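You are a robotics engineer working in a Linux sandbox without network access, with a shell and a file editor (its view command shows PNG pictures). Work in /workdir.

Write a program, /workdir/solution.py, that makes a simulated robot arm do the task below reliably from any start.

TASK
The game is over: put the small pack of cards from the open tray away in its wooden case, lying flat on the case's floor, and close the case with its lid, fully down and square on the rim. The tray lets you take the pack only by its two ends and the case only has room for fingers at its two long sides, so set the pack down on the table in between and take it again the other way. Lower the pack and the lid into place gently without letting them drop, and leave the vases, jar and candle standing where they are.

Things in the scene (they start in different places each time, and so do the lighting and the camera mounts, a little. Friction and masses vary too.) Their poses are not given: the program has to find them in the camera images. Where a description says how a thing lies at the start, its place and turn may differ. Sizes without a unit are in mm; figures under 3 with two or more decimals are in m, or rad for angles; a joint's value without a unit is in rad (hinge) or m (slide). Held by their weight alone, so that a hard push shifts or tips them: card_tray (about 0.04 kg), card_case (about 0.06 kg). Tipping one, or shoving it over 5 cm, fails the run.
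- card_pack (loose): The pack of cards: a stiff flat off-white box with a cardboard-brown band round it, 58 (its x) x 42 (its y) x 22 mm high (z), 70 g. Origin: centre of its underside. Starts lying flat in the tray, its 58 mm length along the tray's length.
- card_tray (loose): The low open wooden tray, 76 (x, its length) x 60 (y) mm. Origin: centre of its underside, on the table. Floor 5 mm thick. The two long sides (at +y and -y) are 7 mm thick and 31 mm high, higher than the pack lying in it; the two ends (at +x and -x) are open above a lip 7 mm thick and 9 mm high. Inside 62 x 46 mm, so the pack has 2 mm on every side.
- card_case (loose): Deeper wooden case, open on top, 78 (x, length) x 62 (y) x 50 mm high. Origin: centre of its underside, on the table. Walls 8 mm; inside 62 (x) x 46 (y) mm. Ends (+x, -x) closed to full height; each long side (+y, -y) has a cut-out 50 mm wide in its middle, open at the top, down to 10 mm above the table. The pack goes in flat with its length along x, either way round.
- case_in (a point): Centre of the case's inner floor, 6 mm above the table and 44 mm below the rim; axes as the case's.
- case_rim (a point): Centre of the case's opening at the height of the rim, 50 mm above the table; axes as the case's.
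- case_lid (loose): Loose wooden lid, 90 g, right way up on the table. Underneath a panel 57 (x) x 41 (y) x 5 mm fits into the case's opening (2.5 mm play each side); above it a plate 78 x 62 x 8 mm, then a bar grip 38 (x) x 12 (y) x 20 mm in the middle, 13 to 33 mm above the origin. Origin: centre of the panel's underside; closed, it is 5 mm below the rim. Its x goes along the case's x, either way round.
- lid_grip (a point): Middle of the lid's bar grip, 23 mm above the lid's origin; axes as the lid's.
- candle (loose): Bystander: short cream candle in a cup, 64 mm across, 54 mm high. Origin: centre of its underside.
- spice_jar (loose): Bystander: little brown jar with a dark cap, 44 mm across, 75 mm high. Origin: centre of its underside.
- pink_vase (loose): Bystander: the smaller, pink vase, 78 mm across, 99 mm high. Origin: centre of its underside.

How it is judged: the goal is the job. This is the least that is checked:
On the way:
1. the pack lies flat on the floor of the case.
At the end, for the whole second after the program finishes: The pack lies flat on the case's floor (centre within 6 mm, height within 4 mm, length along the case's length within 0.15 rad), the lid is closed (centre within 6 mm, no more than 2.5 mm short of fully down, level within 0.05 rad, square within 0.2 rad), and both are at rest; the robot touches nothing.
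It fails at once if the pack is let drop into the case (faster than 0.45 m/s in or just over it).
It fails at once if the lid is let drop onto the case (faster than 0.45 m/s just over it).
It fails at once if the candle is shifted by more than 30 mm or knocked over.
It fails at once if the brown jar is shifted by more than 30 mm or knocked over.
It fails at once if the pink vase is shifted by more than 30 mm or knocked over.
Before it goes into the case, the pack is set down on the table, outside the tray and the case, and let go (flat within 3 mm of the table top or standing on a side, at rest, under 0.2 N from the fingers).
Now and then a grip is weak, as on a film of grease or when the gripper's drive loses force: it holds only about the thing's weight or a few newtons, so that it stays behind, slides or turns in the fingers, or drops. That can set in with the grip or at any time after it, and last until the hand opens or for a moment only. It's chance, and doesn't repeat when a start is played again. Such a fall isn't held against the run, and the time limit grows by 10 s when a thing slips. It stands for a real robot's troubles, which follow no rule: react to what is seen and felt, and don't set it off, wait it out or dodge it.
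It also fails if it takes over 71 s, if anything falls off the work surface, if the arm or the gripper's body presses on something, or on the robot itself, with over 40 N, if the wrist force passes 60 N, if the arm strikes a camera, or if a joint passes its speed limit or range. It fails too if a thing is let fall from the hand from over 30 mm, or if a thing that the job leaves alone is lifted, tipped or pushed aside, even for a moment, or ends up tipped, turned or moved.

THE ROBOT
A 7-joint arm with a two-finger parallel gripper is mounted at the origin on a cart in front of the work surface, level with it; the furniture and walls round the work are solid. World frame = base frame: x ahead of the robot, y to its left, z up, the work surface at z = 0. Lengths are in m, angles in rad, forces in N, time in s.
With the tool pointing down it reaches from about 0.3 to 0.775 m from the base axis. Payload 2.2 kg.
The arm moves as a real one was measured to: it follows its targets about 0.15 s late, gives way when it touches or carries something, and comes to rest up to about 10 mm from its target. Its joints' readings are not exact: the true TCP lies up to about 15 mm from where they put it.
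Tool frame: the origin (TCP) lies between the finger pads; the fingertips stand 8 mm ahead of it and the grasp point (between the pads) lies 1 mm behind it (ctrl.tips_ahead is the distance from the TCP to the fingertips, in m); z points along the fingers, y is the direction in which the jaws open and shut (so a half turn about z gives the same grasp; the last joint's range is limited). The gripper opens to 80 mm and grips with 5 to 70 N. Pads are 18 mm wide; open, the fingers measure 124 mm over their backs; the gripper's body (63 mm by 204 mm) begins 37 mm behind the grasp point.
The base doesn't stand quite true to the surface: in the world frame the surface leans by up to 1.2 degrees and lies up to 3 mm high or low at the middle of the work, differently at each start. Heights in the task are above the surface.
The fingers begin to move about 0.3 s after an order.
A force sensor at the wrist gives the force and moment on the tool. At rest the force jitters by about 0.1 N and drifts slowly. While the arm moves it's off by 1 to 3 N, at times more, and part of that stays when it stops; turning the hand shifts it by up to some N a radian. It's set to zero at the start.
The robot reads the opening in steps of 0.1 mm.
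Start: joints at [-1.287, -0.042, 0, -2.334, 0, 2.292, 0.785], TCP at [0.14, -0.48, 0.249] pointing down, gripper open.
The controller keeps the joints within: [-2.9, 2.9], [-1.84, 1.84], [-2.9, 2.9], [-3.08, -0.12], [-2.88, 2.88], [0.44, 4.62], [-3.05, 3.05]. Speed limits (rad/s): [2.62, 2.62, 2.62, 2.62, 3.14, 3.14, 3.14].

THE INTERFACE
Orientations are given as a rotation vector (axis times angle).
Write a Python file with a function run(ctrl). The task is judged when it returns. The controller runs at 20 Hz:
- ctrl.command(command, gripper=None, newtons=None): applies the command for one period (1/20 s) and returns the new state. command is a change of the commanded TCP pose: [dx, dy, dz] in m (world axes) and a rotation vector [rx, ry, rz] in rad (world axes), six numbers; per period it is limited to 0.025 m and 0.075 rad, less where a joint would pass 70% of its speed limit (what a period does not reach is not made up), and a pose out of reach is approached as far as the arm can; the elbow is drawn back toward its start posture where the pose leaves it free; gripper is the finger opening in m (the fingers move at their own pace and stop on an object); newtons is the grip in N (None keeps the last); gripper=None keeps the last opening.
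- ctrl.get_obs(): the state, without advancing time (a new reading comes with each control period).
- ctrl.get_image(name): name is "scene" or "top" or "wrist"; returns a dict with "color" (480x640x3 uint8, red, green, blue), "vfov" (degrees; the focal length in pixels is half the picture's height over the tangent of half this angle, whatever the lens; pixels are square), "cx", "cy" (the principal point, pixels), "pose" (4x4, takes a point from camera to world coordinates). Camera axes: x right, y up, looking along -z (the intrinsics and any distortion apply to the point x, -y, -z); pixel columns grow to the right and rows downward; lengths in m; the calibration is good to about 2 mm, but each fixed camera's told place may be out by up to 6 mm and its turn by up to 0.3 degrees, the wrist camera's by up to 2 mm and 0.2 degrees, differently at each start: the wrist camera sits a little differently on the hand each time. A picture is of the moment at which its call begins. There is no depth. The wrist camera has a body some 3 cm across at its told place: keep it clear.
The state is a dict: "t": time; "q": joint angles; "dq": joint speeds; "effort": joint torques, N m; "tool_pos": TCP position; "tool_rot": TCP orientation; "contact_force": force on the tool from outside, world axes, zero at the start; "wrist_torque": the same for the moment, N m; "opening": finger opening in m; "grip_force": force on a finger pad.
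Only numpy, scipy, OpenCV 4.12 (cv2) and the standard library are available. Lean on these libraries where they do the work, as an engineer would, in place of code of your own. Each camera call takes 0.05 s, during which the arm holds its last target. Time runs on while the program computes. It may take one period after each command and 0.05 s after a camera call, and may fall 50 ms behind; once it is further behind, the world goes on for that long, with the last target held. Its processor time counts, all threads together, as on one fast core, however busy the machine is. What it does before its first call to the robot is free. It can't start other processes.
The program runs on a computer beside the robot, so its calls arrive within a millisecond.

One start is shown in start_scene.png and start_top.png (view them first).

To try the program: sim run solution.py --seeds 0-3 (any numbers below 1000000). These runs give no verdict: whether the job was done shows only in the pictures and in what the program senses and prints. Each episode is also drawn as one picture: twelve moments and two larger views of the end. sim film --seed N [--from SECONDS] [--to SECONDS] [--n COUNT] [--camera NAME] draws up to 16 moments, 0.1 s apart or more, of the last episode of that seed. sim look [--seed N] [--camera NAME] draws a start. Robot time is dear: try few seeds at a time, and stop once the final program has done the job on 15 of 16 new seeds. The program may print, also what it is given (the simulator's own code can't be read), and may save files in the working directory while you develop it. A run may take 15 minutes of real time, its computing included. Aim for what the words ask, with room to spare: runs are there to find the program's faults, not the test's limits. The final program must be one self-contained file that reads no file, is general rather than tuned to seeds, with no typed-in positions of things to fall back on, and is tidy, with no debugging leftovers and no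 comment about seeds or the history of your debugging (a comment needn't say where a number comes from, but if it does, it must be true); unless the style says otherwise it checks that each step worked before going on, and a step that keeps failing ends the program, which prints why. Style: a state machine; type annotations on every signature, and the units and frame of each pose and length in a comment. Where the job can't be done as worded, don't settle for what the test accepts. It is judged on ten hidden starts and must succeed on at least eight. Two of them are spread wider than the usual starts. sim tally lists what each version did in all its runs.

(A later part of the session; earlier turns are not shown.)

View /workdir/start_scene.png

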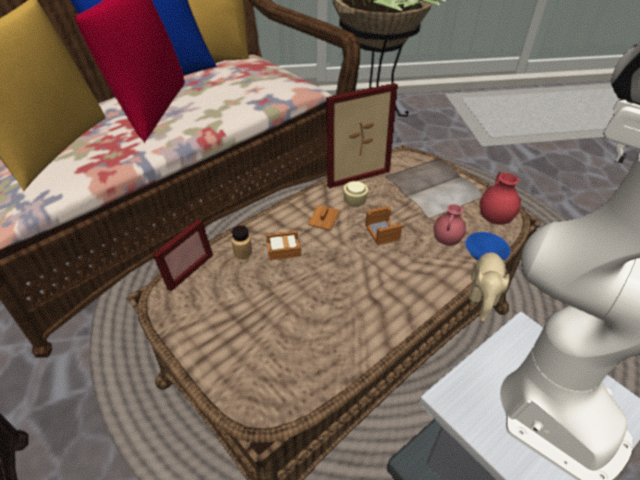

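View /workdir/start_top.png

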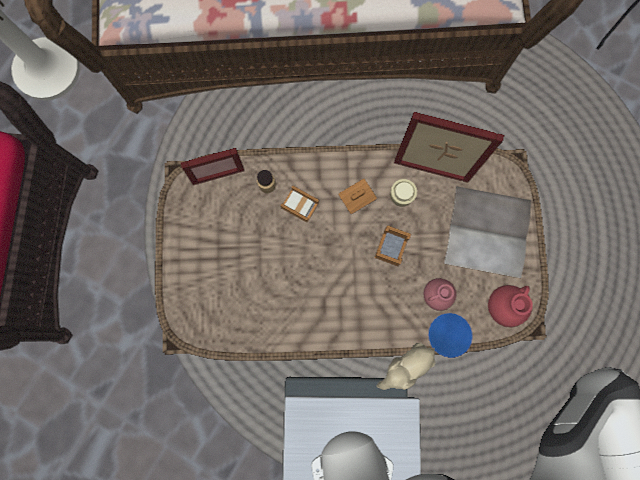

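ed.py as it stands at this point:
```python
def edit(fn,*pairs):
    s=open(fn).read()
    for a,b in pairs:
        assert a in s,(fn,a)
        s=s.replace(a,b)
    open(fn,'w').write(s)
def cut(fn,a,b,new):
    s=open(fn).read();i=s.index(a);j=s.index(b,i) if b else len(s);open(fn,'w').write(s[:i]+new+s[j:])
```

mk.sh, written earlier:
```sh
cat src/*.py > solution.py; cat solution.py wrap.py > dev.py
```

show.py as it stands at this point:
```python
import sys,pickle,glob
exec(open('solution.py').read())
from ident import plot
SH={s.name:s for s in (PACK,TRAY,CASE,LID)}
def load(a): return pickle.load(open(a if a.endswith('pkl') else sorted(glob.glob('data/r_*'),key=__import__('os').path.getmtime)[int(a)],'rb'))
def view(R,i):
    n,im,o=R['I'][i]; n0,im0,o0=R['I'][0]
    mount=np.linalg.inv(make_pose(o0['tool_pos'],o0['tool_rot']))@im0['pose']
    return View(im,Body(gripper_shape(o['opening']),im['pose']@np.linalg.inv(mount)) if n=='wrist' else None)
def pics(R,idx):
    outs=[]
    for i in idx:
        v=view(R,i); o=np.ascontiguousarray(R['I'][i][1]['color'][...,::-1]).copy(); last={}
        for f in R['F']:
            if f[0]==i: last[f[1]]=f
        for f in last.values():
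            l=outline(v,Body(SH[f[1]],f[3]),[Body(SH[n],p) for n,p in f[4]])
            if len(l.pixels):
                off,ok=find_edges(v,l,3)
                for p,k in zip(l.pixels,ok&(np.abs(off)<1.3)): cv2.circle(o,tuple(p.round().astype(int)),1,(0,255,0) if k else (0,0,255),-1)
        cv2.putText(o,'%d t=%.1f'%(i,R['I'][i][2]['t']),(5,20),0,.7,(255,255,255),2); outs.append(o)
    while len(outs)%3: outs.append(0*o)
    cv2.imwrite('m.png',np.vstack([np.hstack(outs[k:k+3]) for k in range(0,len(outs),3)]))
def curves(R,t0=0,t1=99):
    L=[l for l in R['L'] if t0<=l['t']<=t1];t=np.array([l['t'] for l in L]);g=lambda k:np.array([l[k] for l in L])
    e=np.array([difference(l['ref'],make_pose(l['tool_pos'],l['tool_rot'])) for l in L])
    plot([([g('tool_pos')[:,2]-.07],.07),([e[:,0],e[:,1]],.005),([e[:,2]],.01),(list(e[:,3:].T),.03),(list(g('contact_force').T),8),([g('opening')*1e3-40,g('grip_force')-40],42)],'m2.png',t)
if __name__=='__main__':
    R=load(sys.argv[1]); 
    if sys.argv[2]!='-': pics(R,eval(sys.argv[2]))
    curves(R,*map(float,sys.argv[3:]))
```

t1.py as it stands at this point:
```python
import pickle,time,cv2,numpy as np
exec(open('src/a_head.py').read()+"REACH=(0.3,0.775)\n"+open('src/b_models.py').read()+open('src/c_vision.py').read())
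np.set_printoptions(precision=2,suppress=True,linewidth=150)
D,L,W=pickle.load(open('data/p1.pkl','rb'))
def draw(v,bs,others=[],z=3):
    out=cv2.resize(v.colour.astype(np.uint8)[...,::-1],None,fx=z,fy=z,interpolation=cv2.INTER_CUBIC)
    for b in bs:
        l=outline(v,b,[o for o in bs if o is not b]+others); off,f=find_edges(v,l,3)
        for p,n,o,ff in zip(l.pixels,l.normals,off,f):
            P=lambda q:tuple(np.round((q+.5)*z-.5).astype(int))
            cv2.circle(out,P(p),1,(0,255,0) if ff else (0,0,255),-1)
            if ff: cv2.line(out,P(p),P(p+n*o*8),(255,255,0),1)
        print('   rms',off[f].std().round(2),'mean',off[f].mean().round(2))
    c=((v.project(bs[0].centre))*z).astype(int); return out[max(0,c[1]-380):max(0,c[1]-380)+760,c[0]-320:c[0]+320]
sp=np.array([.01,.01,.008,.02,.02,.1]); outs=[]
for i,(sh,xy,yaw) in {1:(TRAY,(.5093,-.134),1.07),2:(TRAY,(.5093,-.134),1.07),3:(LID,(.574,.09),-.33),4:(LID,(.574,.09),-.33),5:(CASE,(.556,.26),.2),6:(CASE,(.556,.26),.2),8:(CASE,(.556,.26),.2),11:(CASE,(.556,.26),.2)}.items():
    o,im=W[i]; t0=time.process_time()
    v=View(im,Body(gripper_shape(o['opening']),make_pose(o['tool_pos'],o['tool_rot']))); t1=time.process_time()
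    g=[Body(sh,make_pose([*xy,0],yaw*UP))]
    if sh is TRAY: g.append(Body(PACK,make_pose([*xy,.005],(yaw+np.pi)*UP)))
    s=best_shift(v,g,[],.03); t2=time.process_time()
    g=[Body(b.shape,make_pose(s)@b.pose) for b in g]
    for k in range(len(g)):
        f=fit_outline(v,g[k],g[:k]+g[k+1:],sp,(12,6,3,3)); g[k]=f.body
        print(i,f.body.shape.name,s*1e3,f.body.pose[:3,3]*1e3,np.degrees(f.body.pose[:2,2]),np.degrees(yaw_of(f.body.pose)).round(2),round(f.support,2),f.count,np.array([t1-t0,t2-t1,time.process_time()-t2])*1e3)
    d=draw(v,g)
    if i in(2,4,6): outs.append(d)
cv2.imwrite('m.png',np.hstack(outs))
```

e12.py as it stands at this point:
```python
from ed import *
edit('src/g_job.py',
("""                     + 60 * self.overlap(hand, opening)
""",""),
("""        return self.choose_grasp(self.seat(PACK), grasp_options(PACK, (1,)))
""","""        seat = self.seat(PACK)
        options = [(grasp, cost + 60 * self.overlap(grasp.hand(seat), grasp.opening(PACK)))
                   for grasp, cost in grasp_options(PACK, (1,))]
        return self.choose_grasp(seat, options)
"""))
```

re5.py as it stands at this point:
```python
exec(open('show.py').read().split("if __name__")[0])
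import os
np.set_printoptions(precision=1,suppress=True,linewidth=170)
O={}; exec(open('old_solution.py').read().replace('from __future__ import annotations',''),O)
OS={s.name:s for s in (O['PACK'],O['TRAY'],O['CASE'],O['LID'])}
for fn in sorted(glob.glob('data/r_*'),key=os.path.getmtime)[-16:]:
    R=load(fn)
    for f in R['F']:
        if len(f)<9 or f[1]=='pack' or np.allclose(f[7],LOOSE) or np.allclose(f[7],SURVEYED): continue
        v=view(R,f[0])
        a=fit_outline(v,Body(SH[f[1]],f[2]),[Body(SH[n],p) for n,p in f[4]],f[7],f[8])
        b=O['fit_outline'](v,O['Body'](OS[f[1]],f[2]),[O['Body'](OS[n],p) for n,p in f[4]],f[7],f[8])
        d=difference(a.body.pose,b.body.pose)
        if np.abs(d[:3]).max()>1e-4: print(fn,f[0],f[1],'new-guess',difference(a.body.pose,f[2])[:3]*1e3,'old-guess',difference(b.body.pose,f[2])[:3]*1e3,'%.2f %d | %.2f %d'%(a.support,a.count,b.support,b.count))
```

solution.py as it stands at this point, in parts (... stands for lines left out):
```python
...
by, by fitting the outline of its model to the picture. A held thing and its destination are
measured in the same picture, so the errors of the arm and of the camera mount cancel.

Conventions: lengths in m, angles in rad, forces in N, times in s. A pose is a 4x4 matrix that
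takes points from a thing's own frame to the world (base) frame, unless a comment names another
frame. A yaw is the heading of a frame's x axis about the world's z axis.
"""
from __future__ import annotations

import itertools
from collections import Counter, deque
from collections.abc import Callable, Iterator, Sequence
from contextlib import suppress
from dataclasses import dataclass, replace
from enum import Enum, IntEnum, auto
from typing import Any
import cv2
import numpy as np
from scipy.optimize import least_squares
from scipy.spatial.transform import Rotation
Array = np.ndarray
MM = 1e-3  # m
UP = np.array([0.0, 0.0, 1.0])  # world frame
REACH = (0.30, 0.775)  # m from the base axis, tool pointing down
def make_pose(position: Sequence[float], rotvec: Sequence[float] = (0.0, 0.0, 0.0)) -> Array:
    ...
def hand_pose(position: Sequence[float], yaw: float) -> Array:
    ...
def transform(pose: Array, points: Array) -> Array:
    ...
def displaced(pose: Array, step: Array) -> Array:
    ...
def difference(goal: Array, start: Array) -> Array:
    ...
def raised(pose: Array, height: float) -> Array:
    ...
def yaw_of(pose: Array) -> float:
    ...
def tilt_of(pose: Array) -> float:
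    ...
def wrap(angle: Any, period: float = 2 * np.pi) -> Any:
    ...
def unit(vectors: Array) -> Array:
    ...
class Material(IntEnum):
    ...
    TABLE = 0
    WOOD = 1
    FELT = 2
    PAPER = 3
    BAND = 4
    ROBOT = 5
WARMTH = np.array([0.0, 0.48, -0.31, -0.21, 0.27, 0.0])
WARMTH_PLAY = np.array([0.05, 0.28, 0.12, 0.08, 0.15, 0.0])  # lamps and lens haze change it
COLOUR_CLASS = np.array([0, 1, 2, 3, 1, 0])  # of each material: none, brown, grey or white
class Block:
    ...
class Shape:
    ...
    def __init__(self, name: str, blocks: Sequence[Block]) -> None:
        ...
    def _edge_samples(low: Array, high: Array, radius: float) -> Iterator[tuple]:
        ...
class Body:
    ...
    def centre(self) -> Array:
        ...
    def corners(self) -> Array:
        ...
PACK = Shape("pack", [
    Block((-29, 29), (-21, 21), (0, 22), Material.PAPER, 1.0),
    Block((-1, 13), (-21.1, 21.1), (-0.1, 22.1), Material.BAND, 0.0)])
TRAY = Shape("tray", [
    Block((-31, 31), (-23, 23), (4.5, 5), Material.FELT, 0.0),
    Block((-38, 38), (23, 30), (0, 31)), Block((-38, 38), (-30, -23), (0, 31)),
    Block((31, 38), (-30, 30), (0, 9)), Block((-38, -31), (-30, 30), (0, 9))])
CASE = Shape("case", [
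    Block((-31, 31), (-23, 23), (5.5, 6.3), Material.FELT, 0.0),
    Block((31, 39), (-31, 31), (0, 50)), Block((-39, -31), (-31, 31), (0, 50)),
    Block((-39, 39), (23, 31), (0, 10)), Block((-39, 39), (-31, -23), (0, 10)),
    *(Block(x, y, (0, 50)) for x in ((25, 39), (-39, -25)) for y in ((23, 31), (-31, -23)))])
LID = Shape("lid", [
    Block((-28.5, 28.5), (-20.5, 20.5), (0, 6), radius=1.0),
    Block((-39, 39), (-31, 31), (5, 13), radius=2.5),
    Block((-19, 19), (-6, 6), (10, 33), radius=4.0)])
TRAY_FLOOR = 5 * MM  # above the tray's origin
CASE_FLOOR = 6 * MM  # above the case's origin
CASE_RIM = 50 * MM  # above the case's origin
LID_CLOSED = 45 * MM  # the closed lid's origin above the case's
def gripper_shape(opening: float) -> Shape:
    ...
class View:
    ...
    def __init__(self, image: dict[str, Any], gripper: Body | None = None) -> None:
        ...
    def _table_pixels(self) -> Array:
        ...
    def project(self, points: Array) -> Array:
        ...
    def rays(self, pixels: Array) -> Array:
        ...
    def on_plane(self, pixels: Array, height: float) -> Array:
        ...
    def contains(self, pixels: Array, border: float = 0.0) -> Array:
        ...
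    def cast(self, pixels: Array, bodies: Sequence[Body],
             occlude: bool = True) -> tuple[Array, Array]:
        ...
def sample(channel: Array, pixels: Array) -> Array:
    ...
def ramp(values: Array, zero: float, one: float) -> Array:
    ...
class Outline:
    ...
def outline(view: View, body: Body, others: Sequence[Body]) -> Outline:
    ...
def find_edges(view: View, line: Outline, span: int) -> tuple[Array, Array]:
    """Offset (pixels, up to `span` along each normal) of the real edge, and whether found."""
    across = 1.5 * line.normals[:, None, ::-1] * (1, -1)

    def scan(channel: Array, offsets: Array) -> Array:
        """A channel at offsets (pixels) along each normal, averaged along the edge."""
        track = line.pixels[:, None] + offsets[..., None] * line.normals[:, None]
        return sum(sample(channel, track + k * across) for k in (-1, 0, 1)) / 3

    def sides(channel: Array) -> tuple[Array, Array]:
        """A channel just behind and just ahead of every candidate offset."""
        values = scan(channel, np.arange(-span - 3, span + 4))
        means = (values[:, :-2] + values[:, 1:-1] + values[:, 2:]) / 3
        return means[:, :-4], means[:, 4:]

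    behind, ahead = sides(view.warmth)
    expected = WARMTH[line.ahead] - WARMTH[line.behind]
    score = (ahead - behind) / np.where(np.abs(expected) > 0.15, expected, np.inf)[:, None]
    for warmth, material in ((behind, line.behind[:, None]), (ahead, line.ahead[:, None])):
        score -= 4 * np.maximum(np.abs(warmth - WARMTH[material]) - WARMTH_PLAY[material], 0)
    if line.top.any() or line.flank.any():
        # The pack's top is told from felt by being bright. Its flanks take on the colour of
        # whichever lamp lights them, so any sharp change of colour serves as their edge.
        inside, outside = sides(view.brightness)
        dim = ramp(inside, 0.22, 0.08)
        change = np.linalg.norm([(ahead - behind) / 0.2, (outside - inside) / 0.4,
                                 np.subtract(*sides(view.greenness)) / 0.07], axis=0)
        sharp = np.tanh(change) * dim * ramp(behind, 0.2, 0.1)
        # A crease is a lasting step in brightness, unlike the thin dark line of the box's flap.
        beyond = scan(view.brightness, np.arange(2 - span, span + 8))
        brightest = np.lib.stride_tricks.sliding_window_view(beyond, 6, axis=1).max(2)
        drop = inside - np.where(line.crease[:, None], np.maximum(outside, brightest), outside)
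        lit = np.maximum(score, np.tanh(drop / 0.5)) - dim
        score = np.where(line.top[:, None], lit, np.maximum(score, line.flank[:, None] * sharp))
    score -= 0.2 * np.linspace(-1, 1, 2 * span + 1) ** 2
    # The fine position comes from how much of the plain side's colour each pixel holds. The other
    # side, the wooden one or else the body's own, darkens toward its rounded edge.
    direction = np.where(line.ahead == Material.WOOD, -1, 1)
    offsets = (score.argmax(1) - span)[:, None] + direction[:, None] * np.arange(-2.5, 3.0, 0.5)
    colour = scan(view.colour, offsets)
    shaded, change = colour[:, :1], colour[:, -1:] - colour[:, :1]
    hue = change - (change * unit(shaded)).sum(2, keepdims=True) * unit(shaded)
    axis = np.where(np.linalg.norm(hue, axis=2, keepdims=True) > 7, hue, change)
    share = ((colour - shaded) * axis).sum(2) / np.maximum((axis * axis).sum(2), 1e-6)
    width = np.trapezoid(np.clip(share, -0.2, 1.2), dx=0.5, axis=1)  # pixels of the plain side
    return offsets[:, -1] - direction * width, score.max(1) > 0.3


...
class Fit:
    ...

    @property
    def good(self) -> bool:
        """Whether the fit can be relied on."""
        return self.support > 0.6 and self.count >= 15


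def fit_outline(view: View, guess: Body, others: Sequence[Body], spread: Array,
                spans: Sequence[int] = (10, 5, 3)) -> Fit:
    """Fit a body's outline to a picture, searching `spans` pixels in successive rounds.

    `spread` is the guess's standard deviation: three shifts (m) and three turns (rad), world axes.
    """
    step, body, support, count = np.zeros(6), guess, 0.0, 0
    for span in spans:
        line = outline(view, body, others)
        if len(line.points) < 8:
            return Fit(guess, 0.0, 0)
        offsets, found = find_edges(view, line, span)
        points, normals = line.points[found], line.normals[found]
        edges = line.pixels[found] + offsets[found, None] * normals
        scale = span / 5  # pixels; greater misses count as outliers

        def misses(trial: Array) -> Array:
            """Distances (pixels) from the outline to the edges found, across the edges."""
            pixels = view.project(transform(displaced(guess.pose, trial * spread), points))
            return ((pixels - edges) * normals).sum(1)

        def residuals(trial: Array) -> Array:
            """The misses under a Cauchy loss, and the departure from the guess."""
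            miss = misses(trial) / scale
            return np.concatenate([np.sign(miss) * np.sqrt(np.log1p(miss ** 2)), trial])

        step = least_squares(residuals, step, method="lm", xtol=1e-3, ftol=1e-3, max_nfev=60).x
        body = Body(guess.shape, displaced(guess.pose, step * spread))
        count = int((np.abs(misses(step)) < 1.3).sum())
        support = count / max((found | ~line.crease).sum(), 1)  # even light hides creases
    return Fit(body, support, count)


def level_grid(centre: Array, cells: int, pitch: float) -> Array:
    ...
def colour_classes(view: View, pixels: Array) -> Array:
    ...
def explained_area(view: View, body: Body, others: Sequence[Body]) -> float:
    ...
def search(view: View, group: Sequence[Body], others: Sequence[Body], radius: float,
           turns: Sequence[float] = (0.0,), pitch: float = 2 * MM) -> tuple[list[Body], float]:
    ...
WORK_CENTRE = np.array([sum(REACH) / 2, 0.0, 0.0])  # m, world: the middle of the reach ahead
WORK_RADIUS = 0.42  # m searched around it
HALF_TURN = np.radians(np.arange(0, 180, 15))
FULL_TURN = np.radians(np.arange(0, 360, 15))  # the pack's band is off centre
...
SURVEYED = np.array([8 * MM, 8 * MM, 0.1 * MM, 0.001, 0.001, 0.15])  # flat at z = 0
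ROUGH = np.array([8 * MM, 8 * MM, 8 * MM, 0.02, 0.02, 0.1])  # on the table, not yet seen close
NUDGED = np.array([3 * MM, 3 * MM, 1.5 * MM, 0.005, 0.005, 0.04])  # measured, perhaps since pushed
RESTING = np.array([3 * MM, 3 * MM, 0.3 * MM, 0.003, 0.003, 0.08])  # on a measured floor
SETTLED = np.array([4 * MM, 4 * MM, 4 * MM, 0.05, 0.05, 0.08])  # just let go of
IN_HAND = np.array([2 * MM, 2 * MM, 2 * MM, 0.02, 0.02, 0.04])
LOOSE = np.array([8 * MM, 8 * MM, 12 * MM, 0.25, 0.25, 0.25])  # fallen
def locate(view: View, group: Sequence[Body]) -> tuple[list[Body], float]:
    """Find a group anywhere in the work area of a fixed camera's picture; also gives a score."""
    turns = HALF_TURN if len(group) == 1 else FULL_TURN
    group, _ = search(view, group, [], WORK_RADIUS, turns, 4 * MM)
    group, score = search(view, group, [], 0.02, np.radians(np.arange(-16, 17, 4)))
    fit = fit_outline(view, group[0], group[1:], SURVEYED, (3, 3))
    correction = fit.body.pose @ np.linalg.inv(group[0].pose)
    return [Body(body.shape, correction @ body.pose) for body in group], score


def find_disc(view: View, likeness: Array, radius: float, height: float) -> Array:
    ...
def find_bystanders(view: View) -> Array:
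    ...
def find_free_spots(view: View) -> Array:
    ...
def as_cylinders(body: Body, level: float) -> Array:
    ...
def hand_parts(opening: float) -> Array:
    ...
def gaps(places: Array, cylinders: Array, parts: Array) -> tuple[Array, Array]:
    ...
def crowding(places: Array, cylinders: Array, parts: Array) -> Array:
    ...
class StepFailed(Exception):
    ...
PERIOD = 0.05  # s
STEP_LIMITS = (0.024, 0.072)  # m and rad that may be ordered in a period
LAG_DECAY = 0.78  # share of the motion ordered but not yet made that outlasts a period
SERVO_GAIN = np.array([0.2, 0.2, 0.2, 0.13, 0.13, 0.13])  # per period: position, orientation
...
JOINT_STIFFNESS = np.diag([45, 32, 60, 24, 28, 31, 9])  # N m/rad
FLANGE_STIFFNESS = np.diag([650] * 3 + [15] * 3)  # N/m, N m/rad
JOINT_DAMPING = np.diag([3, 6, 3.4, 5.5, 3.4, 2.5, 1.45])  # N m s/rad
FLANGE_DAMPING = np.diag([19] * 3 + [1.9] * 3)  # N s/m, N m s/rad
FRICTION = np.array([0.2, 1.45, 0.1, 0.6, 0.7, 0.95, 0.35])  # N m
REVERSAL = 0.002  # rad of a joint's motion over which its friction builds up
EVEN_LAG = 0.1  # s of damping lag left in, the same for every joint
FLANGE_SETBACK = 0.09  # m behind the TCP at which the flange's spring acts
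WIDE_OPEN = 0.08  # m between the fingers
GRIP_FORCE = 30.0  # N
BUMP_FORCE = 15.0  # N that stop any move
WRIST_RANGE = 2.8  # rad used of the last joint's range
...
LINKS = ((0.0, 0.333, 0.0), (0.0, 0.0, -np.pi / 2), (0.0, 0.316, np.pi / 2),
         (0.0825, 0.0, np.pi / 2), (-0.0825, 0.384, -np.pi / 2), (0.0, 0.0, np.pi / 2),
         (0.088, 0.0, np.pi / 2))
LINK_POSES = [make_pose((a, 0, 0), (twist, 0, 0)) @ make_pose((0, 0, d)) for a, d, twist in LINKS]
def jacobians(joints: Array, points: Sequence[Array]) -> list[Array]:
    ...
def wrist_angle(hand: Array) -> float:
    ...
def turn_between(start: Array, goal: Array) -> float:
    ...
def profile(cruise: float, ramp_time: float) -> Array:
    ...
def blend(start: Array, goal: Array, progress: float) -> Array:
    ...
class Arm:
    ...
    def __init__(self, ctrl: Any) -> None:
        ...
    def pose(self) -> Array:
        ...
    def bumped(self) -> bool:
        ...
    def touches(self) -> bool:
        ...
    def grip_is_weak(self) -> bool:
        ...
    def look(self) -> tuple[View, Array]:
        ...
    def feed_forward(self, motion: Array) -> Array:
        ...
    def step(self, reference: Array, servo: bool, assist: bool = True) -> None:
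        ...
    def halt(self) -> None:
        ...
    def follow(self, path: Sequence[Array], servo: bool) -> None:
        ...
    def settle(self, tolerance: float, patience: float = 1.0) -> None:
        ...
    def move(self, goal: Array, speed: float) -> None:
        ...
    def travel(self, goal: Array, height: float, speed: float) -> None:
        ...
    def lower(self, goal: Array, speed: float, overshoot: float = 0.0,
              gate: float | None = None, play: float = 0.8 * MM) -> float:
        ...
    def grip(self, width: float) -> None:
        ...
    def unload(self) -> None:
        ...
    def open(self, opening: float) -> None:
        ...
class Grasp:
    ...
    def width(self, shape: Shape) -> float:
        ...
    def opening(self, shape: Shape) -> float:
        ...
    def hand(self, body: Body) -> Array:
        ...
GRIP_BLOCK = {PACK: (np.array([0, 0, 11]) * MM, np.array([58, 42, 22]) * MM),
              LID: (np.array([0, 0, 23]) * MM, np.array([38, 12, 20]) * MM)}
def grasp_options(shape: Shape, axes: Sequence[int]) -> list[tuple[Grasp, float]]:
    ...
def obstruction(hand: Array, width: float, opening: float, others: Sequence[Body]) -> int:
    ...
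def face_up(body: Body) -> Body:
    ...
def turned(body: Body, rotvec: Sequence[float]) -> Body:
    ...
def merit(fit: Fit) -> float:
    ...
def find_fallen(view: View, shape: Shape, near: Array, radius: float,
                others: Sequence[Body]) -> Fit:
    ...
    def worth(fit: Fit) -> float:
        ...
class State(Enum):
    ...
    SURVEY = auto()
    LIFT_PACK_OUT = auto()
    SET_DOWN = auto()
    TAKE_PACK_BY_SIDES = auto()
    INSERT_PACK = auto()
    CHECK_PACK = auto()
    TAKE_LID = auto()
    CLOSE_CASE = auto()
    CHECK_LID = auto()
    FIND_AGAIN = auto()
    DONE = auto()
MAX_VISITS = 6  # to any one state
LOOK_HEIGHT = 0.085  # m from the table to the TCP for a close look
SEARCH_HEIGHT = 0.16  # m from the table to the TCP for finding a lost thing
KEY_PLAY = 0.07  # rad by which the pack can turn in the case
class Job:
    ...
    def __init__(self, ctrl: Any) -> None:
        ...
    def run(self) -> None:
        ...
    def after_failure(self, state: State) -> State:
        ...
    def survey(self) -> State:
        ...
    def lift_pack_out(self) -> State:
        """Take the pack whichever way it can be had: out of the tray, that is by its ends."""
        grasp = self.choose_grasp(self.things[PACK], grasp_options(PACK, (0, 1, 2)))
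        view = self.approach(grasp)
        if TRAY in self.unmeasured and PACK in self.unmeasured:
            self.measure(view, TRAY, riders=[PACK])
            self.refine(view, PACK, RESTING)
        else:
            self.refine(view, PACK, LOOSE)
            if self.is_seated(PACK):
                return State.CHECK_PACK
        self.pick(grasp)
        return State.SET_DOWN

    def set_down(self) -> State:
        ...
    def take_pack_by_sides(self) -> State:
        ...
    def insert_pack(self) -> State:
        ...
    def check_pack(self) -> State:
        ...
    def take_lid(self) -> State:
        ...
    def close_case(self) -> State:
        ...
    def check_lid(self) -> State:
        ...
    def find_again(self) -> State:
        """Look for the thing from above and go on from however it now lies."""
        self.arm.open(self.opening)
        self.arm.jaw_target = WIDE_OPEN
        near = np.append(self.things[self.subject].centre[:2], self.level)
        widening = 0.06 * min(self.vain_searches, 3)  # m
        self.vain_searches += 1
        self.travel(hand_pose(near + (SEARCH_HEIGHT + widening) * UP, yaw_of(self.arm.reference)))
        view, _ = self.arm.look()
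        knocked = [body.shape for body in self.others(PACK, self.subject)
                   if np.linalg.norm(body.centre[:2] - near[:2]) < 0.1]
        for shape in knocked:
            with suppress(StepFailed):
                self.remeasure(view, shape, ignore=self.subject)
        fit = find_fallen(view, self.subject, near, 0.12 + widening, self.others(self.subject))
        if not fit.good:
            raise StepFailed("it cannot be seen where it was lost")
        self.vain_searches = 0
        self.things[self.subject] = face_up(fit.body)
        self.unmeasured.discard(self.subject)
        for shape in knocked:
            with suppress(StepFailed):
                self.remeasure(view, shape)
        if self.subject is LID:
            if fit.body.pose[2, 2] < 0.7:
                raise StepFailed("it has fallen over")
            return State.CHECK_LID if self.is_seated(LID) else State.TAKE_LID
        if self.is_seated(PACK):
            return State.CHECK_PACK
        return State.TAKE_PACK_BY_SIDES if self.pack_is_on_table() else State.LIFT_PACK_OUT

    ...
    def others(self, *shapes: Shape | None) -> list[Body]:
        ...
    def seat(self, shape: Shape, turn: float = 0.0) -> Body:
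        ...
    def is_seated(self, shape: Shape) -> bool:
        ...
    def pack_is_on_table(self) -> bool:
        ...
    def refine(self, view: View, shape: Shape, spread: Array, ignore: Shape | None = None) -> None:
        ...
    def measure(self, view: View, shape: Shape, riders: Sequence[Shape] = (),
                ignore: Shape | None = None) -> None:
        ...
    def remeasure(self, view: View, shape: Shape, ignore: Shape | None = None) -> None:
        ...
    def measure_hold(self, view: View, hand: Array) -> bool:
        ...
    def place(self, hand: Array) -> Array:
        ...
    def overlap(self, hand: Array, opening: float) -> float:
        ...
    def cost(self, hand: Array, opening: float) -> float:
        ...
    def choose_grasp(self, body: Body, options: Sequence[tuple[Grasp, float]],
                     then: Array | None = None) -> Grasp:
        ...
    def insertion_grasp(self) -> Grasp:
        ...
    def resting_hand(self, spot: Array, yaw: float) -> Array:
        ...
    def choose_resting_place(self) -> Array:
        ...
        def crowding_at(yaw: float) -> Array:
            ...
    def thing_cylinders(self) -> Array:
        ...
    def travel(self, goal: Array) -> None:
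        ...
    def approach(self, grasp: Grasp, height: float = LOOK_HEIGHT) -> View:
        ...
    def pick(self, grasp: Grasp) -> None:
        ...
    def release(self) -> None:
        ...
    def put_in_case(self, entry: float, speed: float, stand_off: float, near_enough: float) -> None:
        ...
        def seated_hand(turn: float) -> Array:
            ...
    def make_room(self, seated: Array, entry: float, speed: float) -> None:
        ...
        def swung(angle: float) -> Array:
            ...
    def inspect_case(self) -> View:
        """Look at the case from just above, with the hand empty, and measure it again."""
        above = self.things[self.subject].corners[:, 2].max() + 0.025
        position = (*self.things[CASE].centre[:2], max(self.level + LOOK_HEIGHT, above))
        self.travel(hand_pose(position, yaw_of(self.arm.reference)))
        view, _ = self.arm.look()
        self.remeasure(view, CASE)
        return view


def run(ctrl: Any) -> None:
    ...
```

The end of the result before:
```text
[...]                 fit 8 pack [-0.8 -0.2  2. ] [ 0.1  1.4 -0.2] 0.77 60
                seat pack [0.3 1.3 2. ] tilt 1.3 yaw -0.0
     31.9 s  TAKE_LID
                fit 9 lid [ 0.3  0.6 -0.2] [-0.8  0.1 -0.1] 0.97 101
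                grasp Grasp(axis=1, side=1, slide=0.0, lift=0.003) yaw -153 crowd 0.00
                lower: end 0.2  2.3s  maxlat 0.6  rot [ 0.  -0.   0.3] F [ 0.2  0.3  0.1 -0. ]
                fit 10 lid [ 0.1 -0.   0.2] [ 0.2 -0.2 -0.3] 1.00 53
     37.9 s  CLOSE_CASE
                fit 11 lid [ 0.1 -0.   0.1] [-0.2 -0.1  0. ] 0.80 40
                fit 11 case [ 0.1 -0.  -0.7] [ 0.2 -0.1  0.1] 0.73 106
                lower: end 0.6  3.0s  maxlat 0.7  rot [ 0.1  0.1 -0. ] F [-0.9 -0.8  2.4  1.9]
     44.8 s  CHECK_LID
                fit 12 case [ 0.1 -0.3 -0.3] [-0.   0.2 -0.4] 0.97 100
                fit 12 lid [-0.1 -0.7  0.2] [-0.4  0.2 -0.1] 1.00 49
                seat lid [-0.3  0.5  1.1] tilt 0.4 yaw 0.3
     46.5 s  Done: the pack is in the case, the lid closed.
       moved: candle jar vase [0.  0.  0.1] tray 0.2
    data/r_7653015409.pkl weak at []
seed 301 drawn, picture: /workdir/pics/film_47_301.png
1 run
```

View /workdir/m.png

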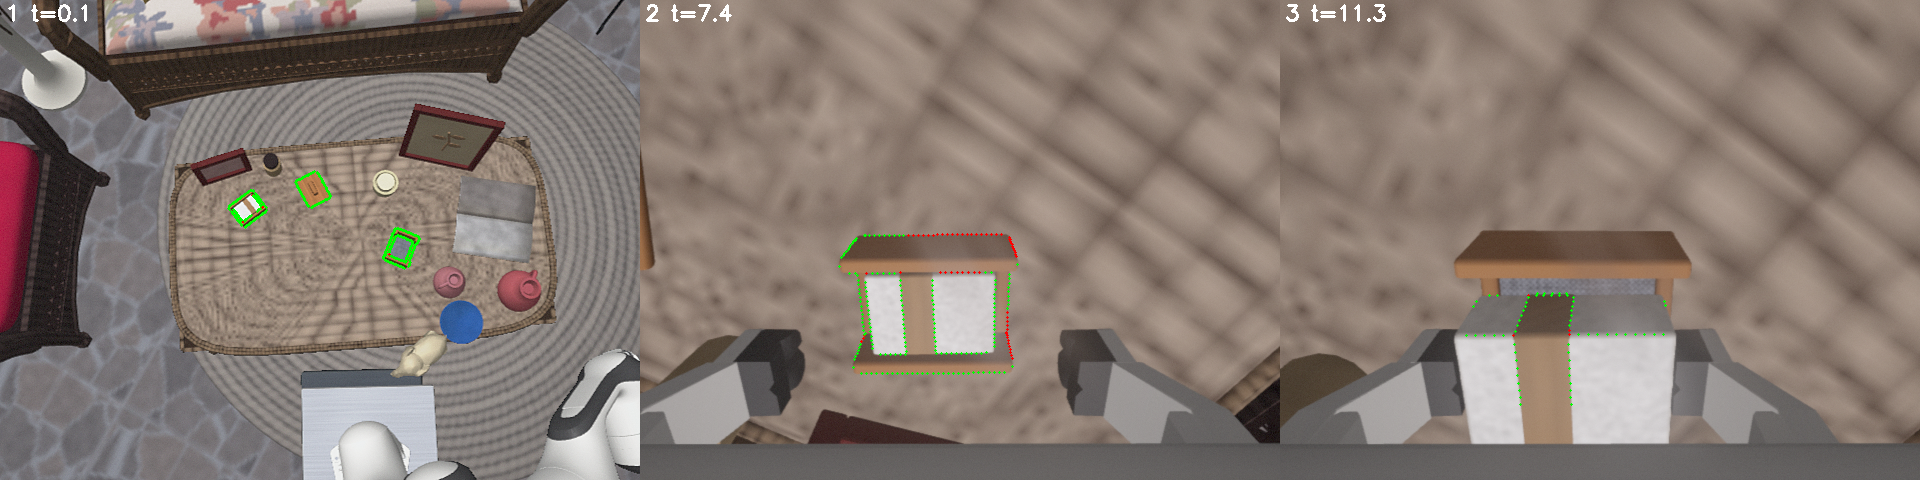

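```bash
cd /workdir && cat > a3.py <<'X'
exec(open('show.py').read().split("if __name__")[0])
R=load('data/r_7653015409.pkl')
pics(R,[2,5,7,8,11,12]); m=cv2.imread('m.png')
row=[]
for i in (2,8,11):
    v=view(R,i); row.append(cv2.applyColorMap(np.clip((v.warmth+.4)*255,0,255).astype(np.uint8),cv2.COLORMAP_JET))
cv2.imwrite('m.png',np.vstack([m,np.hstack(row)]))
v=view(R,2); np.set_printoptions(precision=2,suppress=True,linewidth=170)
for y in (225,245,266,365):
    print(y,[tuple(v.colour[y-1:y+2,x-2:x+3].mean((0,1)).round().astype(int).tolist()) for x in range(225,375,25)], v.warmth[y,225:375:25])
X
python3 a3.py
```

View /workdir/m.png

```text
225 [(137, 120, 109), (151, 133, 122), (143, 126, 115), (155, 138, 126), (147, 130, 119), (145, 127, 116)] [ 0.02 -0.01  0.   -0.01 -0.01  0.  ]
245 [(93, 70, 55), (95, 72, 58), (109, 88, 76), (120, 101, 90), (116, 97, 87), (116, 97, 86)] [0.28 0.27 0.14 0.07 0.08 0.08]
266 [(172, 128, 93), (172, 129, 96), (172, 130, 99), (171, 138, 118), (171, 138, 119), (171, 132, 106)] [0.38 0.37 0.32 0.15 0.14 0.25]
365 [(149, 110, 81), (153, 114, 86), (157, 118, 90), (159, 120, 92), (161, 122, 96), (162, 127, 105)] [0.39 0.36 0.32 0.32 0.3  0.22]
```

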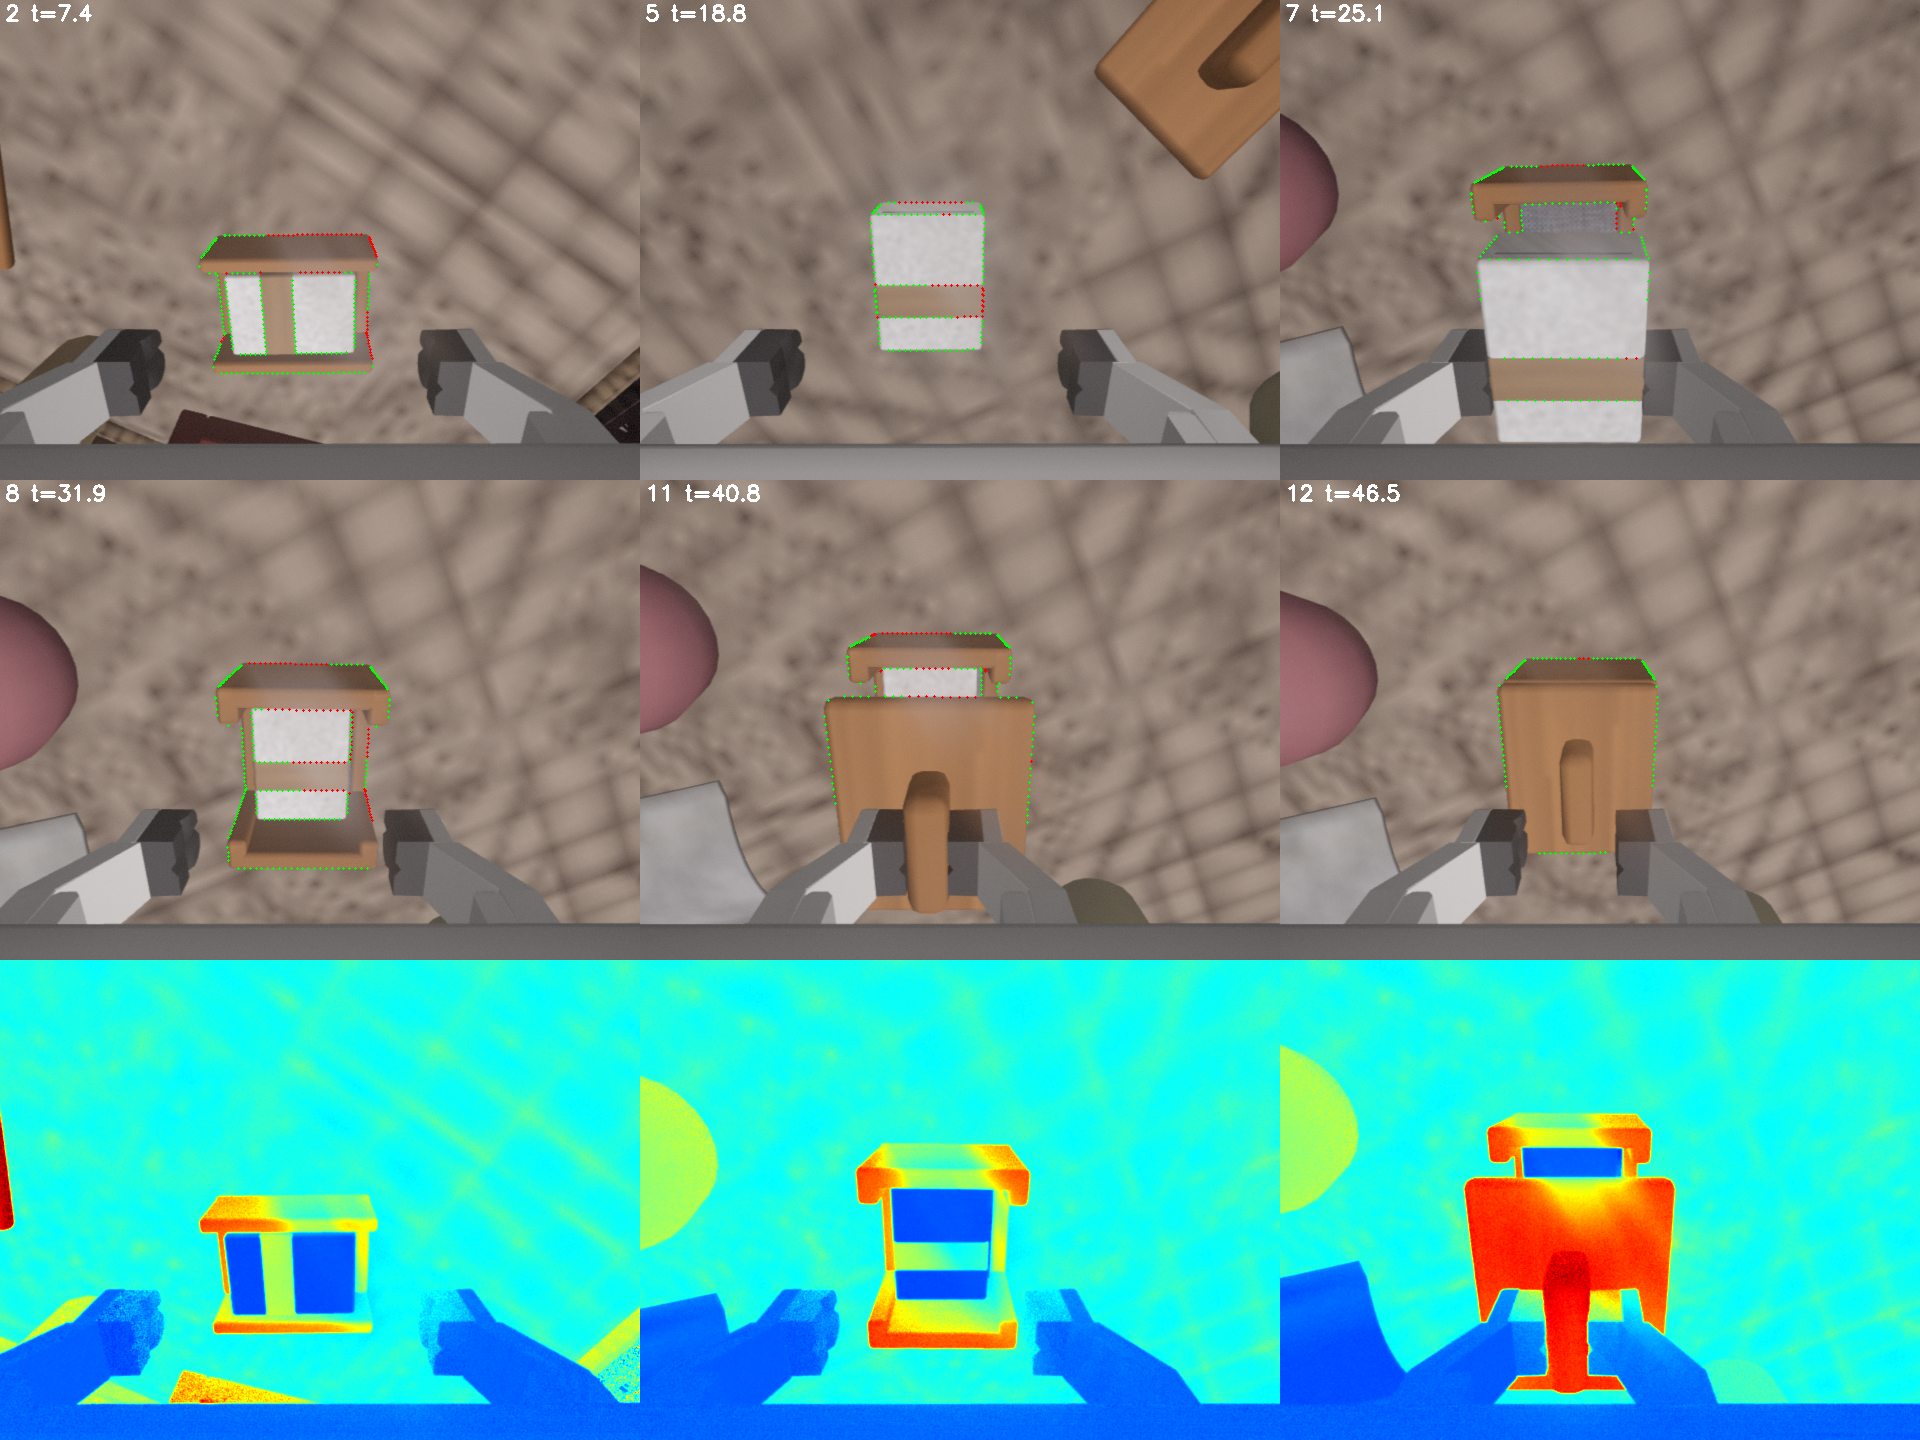

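```bash
cd /workdir && cp solution.py old_solution.py && cat > e13.py <<'X'
from ed import *
cut('src/c_vision.py',"    behind, ahead = sides(view.warmth)\n","        # A crease is a lasting step",
'''    (behind, ahead), (inside, outside) = sides(view.warmth), sides(view.brightness)
    sharpness = np.tanh(np.linalg.norm([(ahead - behind) / 0.2, (outside - inside) / 0.4,
                                        np.subtract(*sides(view.greenness)) / 0.07], axis=0))
    expected = (WARMTH[line.ahead] - WARMTH[line.behind])[:, None]
    expected[np.abs(expected) < 0.15] = np.inf
    # A smear on the lens fades the colours toward the table's, but leaves their edges sharp.
    score = (ahead - behind) / expected
    faded = 0.6 * sharpness * ramp((ahead - behind) * np.sign(1 / expected), 0.015, 0.05)
    for warmth, material in ((behind, line.behind[:, None]), (ahead, line.ahead[:, None])):
        usual, play = WARMTH[material], WARMTH_PLAY[material]
        score -= 4 * np.maximum(np.abs(warmth - usual) - play, 0)
        faded -= 6 * np.maximum(np.abs(warmth - usual / 2) - np.maximum(np.abs(usual) / 2, play), 0)
    score = np.maximum(score, faded)
    if line.top.any() or line.flank.any():
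        # The pack's top is told from felt by being bright. Its flanks take on the colour of
        # whichever lamp lights them, so any sharp change of colour serves as their edge.
        dim = ramp(inside, 0.22, 0.08)
        sharp = sharpness * dim * ramp(behind, 0.2, 0.1)
''')
edit('src/g_job.py',
("""        view, _ = self.arm.look()
        knocked =""","""        view, _ = self.arm.look()
        if {TRAY, PACK} <= self.unmeasured:  # untouched so far: only the close look has failed
            self.measure(view, TRAY, riders=[PACK])
            return State.LIFT_PACK_OUT
        knocked ="""),
("if TRAY in self.unmeasured and PACK in self.unmeasured:","if {TRAY, PACK} <= self.unmeasured:"))
X
python3 e13.py; sh mk.sh; awk 'length>100{print FILENAME":"FNR": "length}' src/*.py
cat > re6.py <<'X'
exec(open('show.py').read().split("if __name__")[0])
import os
np.set_printoptions(precision=2,suppress=True,linewidth=170)
O={}; exec(open('old_solution.py').read().replace('from __future__ import annotations',''),O)
OS={s.name:s for s in (O['PACK'],O['TRAY'],O['CASE'],O['LID'])}
rng=np.random.default_rng(0); rows=[]
def both(v,f,g):
    a=fit_outline(v,Body(SH[f[1]],g),[Body(SH[n],p) for n,p in f[4]],f[7],f[8])
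    b=O['fit_outline'](v,O['Body'](OS[f[1]],g),[O['Body'](OS[n],p) for n,p in f[4]],f[7],f[8]); return a,b
def smear(R,i,c,al):
    n,im,o=R['I'][i]; Y,X=np.mgrid[:480,:640]; c=c+rng.normal(0,25,2)
    A=(al*np.exp(-(((X-c[0])**2+(Y-c[1])**2)/2/65**2)**1.5))[...,None]
    col=im['color']*(1-A)+A*np.array([170,159,155]); return view(dict(I=[R['I'][0],(n,dict(im,color=col.astype(np.uint8)),o)]),1)
for fn in sorted(glob.glob('data/r_*'),key=os.path.getmtime)[-14:]:
    R=load(fn); seen=set()
    for f in R['F']:
        if len(f)<9 or np.allclose(f[7],LOOSE) or np.allclose(f[7],SURVEYED) or (f[0],f[1]) in seen or f[5]<.59: continue
        seen.add((f[0],f[1])); v=view(R,f[0]); a,b=both(v,f,f[2])
        sa,sb=both(smear(R,f[0],v.project(a.body.centre),.42),f,f[2])
        th=rng.uniform(0,6.28); wa,wb=both(v,f,displaced(f[2],np.array([.022*np.cos(th),.022*np.sin(th),0,0,0,.4])))
        d=lambda p,q:np.abs(p.body.centre-q.body.centre).max()*1e3
        rows.append((f[1],a.support,b.support,d(a,b),sa.support,sb.support,d(sa,a),d(sb,b),wa.support*(d(wa,a)>4),wb.support*(d(wb,b)>4)))
        if d(a,b)>.4 or sa.support<.65 or d(sa,a)>1.5 or rows[-1][8]>.55: print(fn[-8:],f[0],f[1],np.array(rows[-1][1:]))
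print('clean new/old, shift | smeared new/old, err new/old | wrong new/old')
for s in SH:
    M=np.array([r[1:] for r in rows if r[0]==s]); print(s,len(M)); print(np.percentile(M,[0,5,50,95,100],axis=0))
X
python3 re6.py
```

```text
0106.pkl 17 lid [ 0.61  0.61  0.74  0.6   0.36  0.26 24.87  0.32  0.3 ]
5409.pkl 5 pack [0.83 0.75 0.05 0.63 0.46 0.11 0.16 0.08 0.08]
clean new/old, shift | smeared new/old, err new/old | wrong new/old
pack 118
[[0.83 0.75 0.   0.63 0.37 0.   0.   0.   0.  ]
 [0.94 0.94 0.   0.86 0.53 0.   0.01 0.   0.  ]
 [1.   0.99 0.   1.   0.81 0.02 0.05 0.05 0.04]
 [1.   1.   0.03 1.   1.   0.25 0.27 0.25 0.24]
 [1.   1.   0.07 1.   1.   0.52 0.51 0.4  0.38]]
tray 14
[[0.9  0.6  0.   0.87 0.25 0.01 0.02 0.05 0.  ]
 [0.91 0.8  0.   0.89 0.5  0.01 0.03 0.06 0.03]
 [0.97 0.95 0.   0.96 0.75 0.02 0.05 0.12 0.1 ]
 [1.   1.   0.02 1.   0.88 0.06 0.16 0.3  0.23]
 [1.   1.   0.03 1.   0.9  0.08 0.17 0.32 0.32]]
case 61
[[0.83 0.73 0.   0.81 0.08 0.01 0.01 0.   0.  ]
 [0.94 0.84 0.   0.92 0.39 0.01 0.01 0.01 0.01]
 [0.98 0.98 0.   0.98 0.86 0.05 0.09 0.05 0.05]
 [1.   1.   0.04 1.   1.   0.19 0.59 0.29 0.29]
 [1.   1.   0.39 1.   1.   0.62 0.87 0.39 0.39]]
lid 56
[[ 0.61  0.61  0.    0.6   0.36  0.    0.    0.    0.  ]
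 [ 0.98  0.97  0.    0.98  0.75  0.    0.    0.    0.  ]
 [ 1.    1.    0.    1.    1.    0.03  0.03  0.04  0.03]
 [ 1.    1.    0.    1.    1.    0.23  0.18  0.38  0.38]
 [ 1.    1.    0.74  1.    1.    0.61 24.87  0.41  0.41]]
```

```bash
cd /workdir && cat > re7.py <<'X'
exec(open('re6.py').read().split("for fn in sorted")[0])
import sys
D=[]
for fn in sorted(glob.glob('data/r_*'),key=os.path.getmtime): D.append(load(fn)['I'][1][1])
D+=[pickle.load(open(f,'rb'))['top'] for f in sorted(glob.glob('data/s_*'))]
c=make_pose(WORK_CENTRE); G=[[Body(TRAY,c),Body(PACK,raised(c,.005))],[Body(CASE,c)],[Body(LID,c)]]
def haze(im,p,al):
    Y,X=np.mgrid[:480,:640]; A=(al*np.exp(-(((X-p[0])**2+(Y-p[1])**2)/2/45**2)**1.5))[...,None]
    return View(dict(im,color=(im['color']*(1-A)+A*np.array([170,159,155])).astype(np.uint8)))
S=[];B=[]
for k,im in enumerate(D[::2]):
    v=View(im); row=[]
    for g in G:
        r,s=locate(v,g); row.append(s)
        for al in (.3,.42):
            r2,s2=locate(haze(im,v.project(r[0].centre)+rng.normal(0,8,2),al),g)
            bad=np.linalg.norm(r2[0].centre-r[0].centre)>.008 or abs(wrap(yaw_of(r2[0].pose)-yaw_of(r[0].pose),np.pi))>.15
            row.append(-s2 if bad else s2)
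    cy=find_bystanders(v); 
    for j in range(3): row.append(np.linalg.norm(find_bystanders(haze(im,v.project(np.array([*cy[j,:2],.05])),.35))[j,:2]-cy[j,:2])*1e3)
    print(np.array(row))
# wrist searches
for fn in sorted(glob.glob('data/r_*'),key=os.path.getmtime)[-14:]:
    R=load(fn); seen=set(); out=[]
    for f in R['F']:
        if len(f)<9 or f[8]!=(14,7,3) or f[5]<.59: continue
        b=Body(SH[f[1]],f[3]); v=view(R,f[0]); sv=smear(R,f[0],v.project(b.centre),.42); oth=[Body(SH[n],p) for n,p in f[4]]
        sh=make_pose((*rng.normal(0,.006,2),0)); grp=[b]+([oth.pop(0)] if f[1]=='tray' else [])
        g,_=search(sv,[Body(x.shape,sh@x.pose) for x in grp],oth,.03,np.radians([-6,0,6]))
        ft=fit_outline(sv,g[0],g[1:]+oth,ROUGH,(14,7,3)); out.append('%s %.1f %.1f %.2f'%(f[1],np.linalg.norm(g[0].centre-b.centre)*1e3,np.linalg.norm(ft.body.centre-b.centre)*1e3,ft.support))
    print(out)
X
python3 re7.py; tail -n 30 re4.py
```

```text
[0.83 0.61 0.39 0.87 0.62 0.46 0.96 0.84 0.36 0.   2.5  0.  ]
[ 0.81  0.6   0.41  0.9   0.7   0.52  0.96  0.86  0.4   0.   53.68  0.  ]
[ 0.8   0.63  0.42  0.9   0.67  0.43  0.95  0.78  0.29  0.   90.31  0.  ]
[  0.77   0.5    0.39   0.78   0.36   0.07   0.95   0.63   0.32   0.   165.08 194.12]
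[ 0.8   0.59  0.43  0.7   0.47  0.26  0.95  0.77  0.36  2.5  63.29  2.5 ]
[  0.79   0.57   0.38   0.88   0.66   0.53   0.96   0.8    0.38   0.   127.99   0.  ]
[ 0.79  0.57  0.38  0.89  0.7   0.41  0.96  0.79  0.3   0.   87.07  0.  ]
[  0.75   0.57   0.42   0.77   0.53   0.37   0.96   0.81   0.41   0.   295.57   0.  ]
[  0.8    0.6    0.44   0.87   0.66   0.48   0.97   0.84   0.41   0.   339.9    0.  ]
[  0.72   0.52   0.37   0.86   0.62   0.38   0.94   0.61   0.22   2.5  619.26 157.88]
[0.82 0.7  0.56 0.85 0.67 0.45 0.96 0.88 0.52 0.   0.   0.  ]
[0.82 0.7  0.55 0.85 0.68 0.49 0.96 0.88 0.52 0.   0.   0.  ]
[  0.81   0.59   0.42   0.9    0.71   0.5    0.96   0.86   0.42   0.   128.11   0.  ]
[ 0.8   0.62  0.46  0.9   0.67  0.42  0.95  0.8   0.31  0.   95.72  0.  ]
[ 0.75  0.58  0.44  0.8   0.49  0.31  0.95  0.83  0.44  0.   62.55  0.  ]
[ 0.81  0.6   0.4   0.81  0.45  0.08  0.96  0.68  0.28  0.   88.07  0.  ]
[ 0.82  0.63  0.47  0.78  0.51  0.28  0.95  0.82  0.4   0.   95.46  0.  ]
[  0.79   0.56   0.38   0.88   0.66   0.53   0.96   0.77   0.37   0.   127.48   0.  ]
['tray 1.3 0.0 1.00', 'pack 0.1 0.0 0.96', 'case 1.1 0.1 0.81', 'pack 1.2 0.0 0.97', 'case 2.6 0.0 0.97', 'lid 1.3 0.3 1.00']
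['tray 1.4 0.0 0.84', 'pack 0.7 0.1 0.99', 'pack 0.8 0.0 0.99', 'case 17.9 16.5 0.22', 'pack 2.2 0.0 0.99', 'case 3.6 0.0 0.98', 'lid 0.9 0.1 1.00']
['tray 1.5 0.1 0.92', 'pack 0.2 0.0 0.99', 'case 2.3 0.1 0.95', 'lid 1.4 0.2 1.00']
['tray 0.4 0.0 0.90', 'pack 1.7 0.0 0.98', 'case 2.3 0.1 1.00', 'lid 1.1 0.1 1.00']
['tray 1.5 0.0 0.94', 'pack 0.9 0.0 0.97', 'case 0.9 0.0 0.99', 'lid 1.1 0.1 1.00']
['tray 1.5 0.0 0.98', 'pack 1.4 0.2 0.98', 'pack 0.6 0.0 0.98', 'case 2.4 0.0 0.95', 'case 1.8 0.0 0.99', 'case 3.4 0.0 0.93', 'pack 1.3 0.1 0.97', 'case 1.2 0.1 0.99', 'case 1.2 0.0 0.99']
['tray 1.2 0.0 0.99', 'pack 0.9 0.0 0.99', 'case 0.4 0.1 1.00', 'lid 0.7 0.1 1.00']
['tray 0.4 0.0 0.98', 'pack 1.5 0.0 0.97', 'case 1.7 0.1 1.00', 'lid 1.1 0.1 1.00']
['tray 0.3 0.0 0.91', 'pack 1.7 0.0 0.99', 'case 1.3 0.0 1.00', 'lid 0.7 0.2 1.00']
['tray 1.4 0.1 0.99', 'pack 1.7 0.0 0.97', 'case 0.7 0.0 0.98', 'lid 1.2 0.2 1.00']
['tray 1.1 0.0 1.00', 'pack 1.5 0.1 0.97', 'case 3.3 0.1 0.95', 'case 2.2 0.1 0.97', 'case 4.0 0.0 0.99']
['tray 1.3 0.2 0.97', 'pack 2.4 0.0 0.99', 'case 1.0 0.0 1.00', 'lid 0.6 0.2 1.00']
['tray 1.0 0.0 1.00', 'pack 0.9 0.1 0.97', 'case 5.8 0.1 0.95', 'lid 1.1 0.1 1.00']
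['tray 1.3 0.1 0.83', 'pack 1.9 0.0 0.68', 'case 1.6 0.1 0.97', 'lid 1.2 0.1 0.98']
from show import *
import os
np.set_printoptions(precision=1,suppress=True,linewidth=150)
for fn in sorted(glob.glob('data/r_*'),key=os.path.getmtime):
    R=load(fn);out=[]
    for i,n,g,p,oth,sup,cnt,sp,spans in R['F']:
        if n=='pack' and np.allclose(sp,IN_HAND):
            v=view(R,i);f=fit_outline(v,Body(PACK,g),[Body(SH[a],b) for a,b in oth],sp,spans);h=np.linalg.inv(v.occluders[0].pose)@f.body.pose
            out.append('%d:%.2f %s %.1f'%(i,f.support,transform(h,PACK.centre)*1e3,np.degrees(np.arctan2(h[0,2],-h[2,2]))))
    print(fn[7:17],' | '.join(out[:6]))
```

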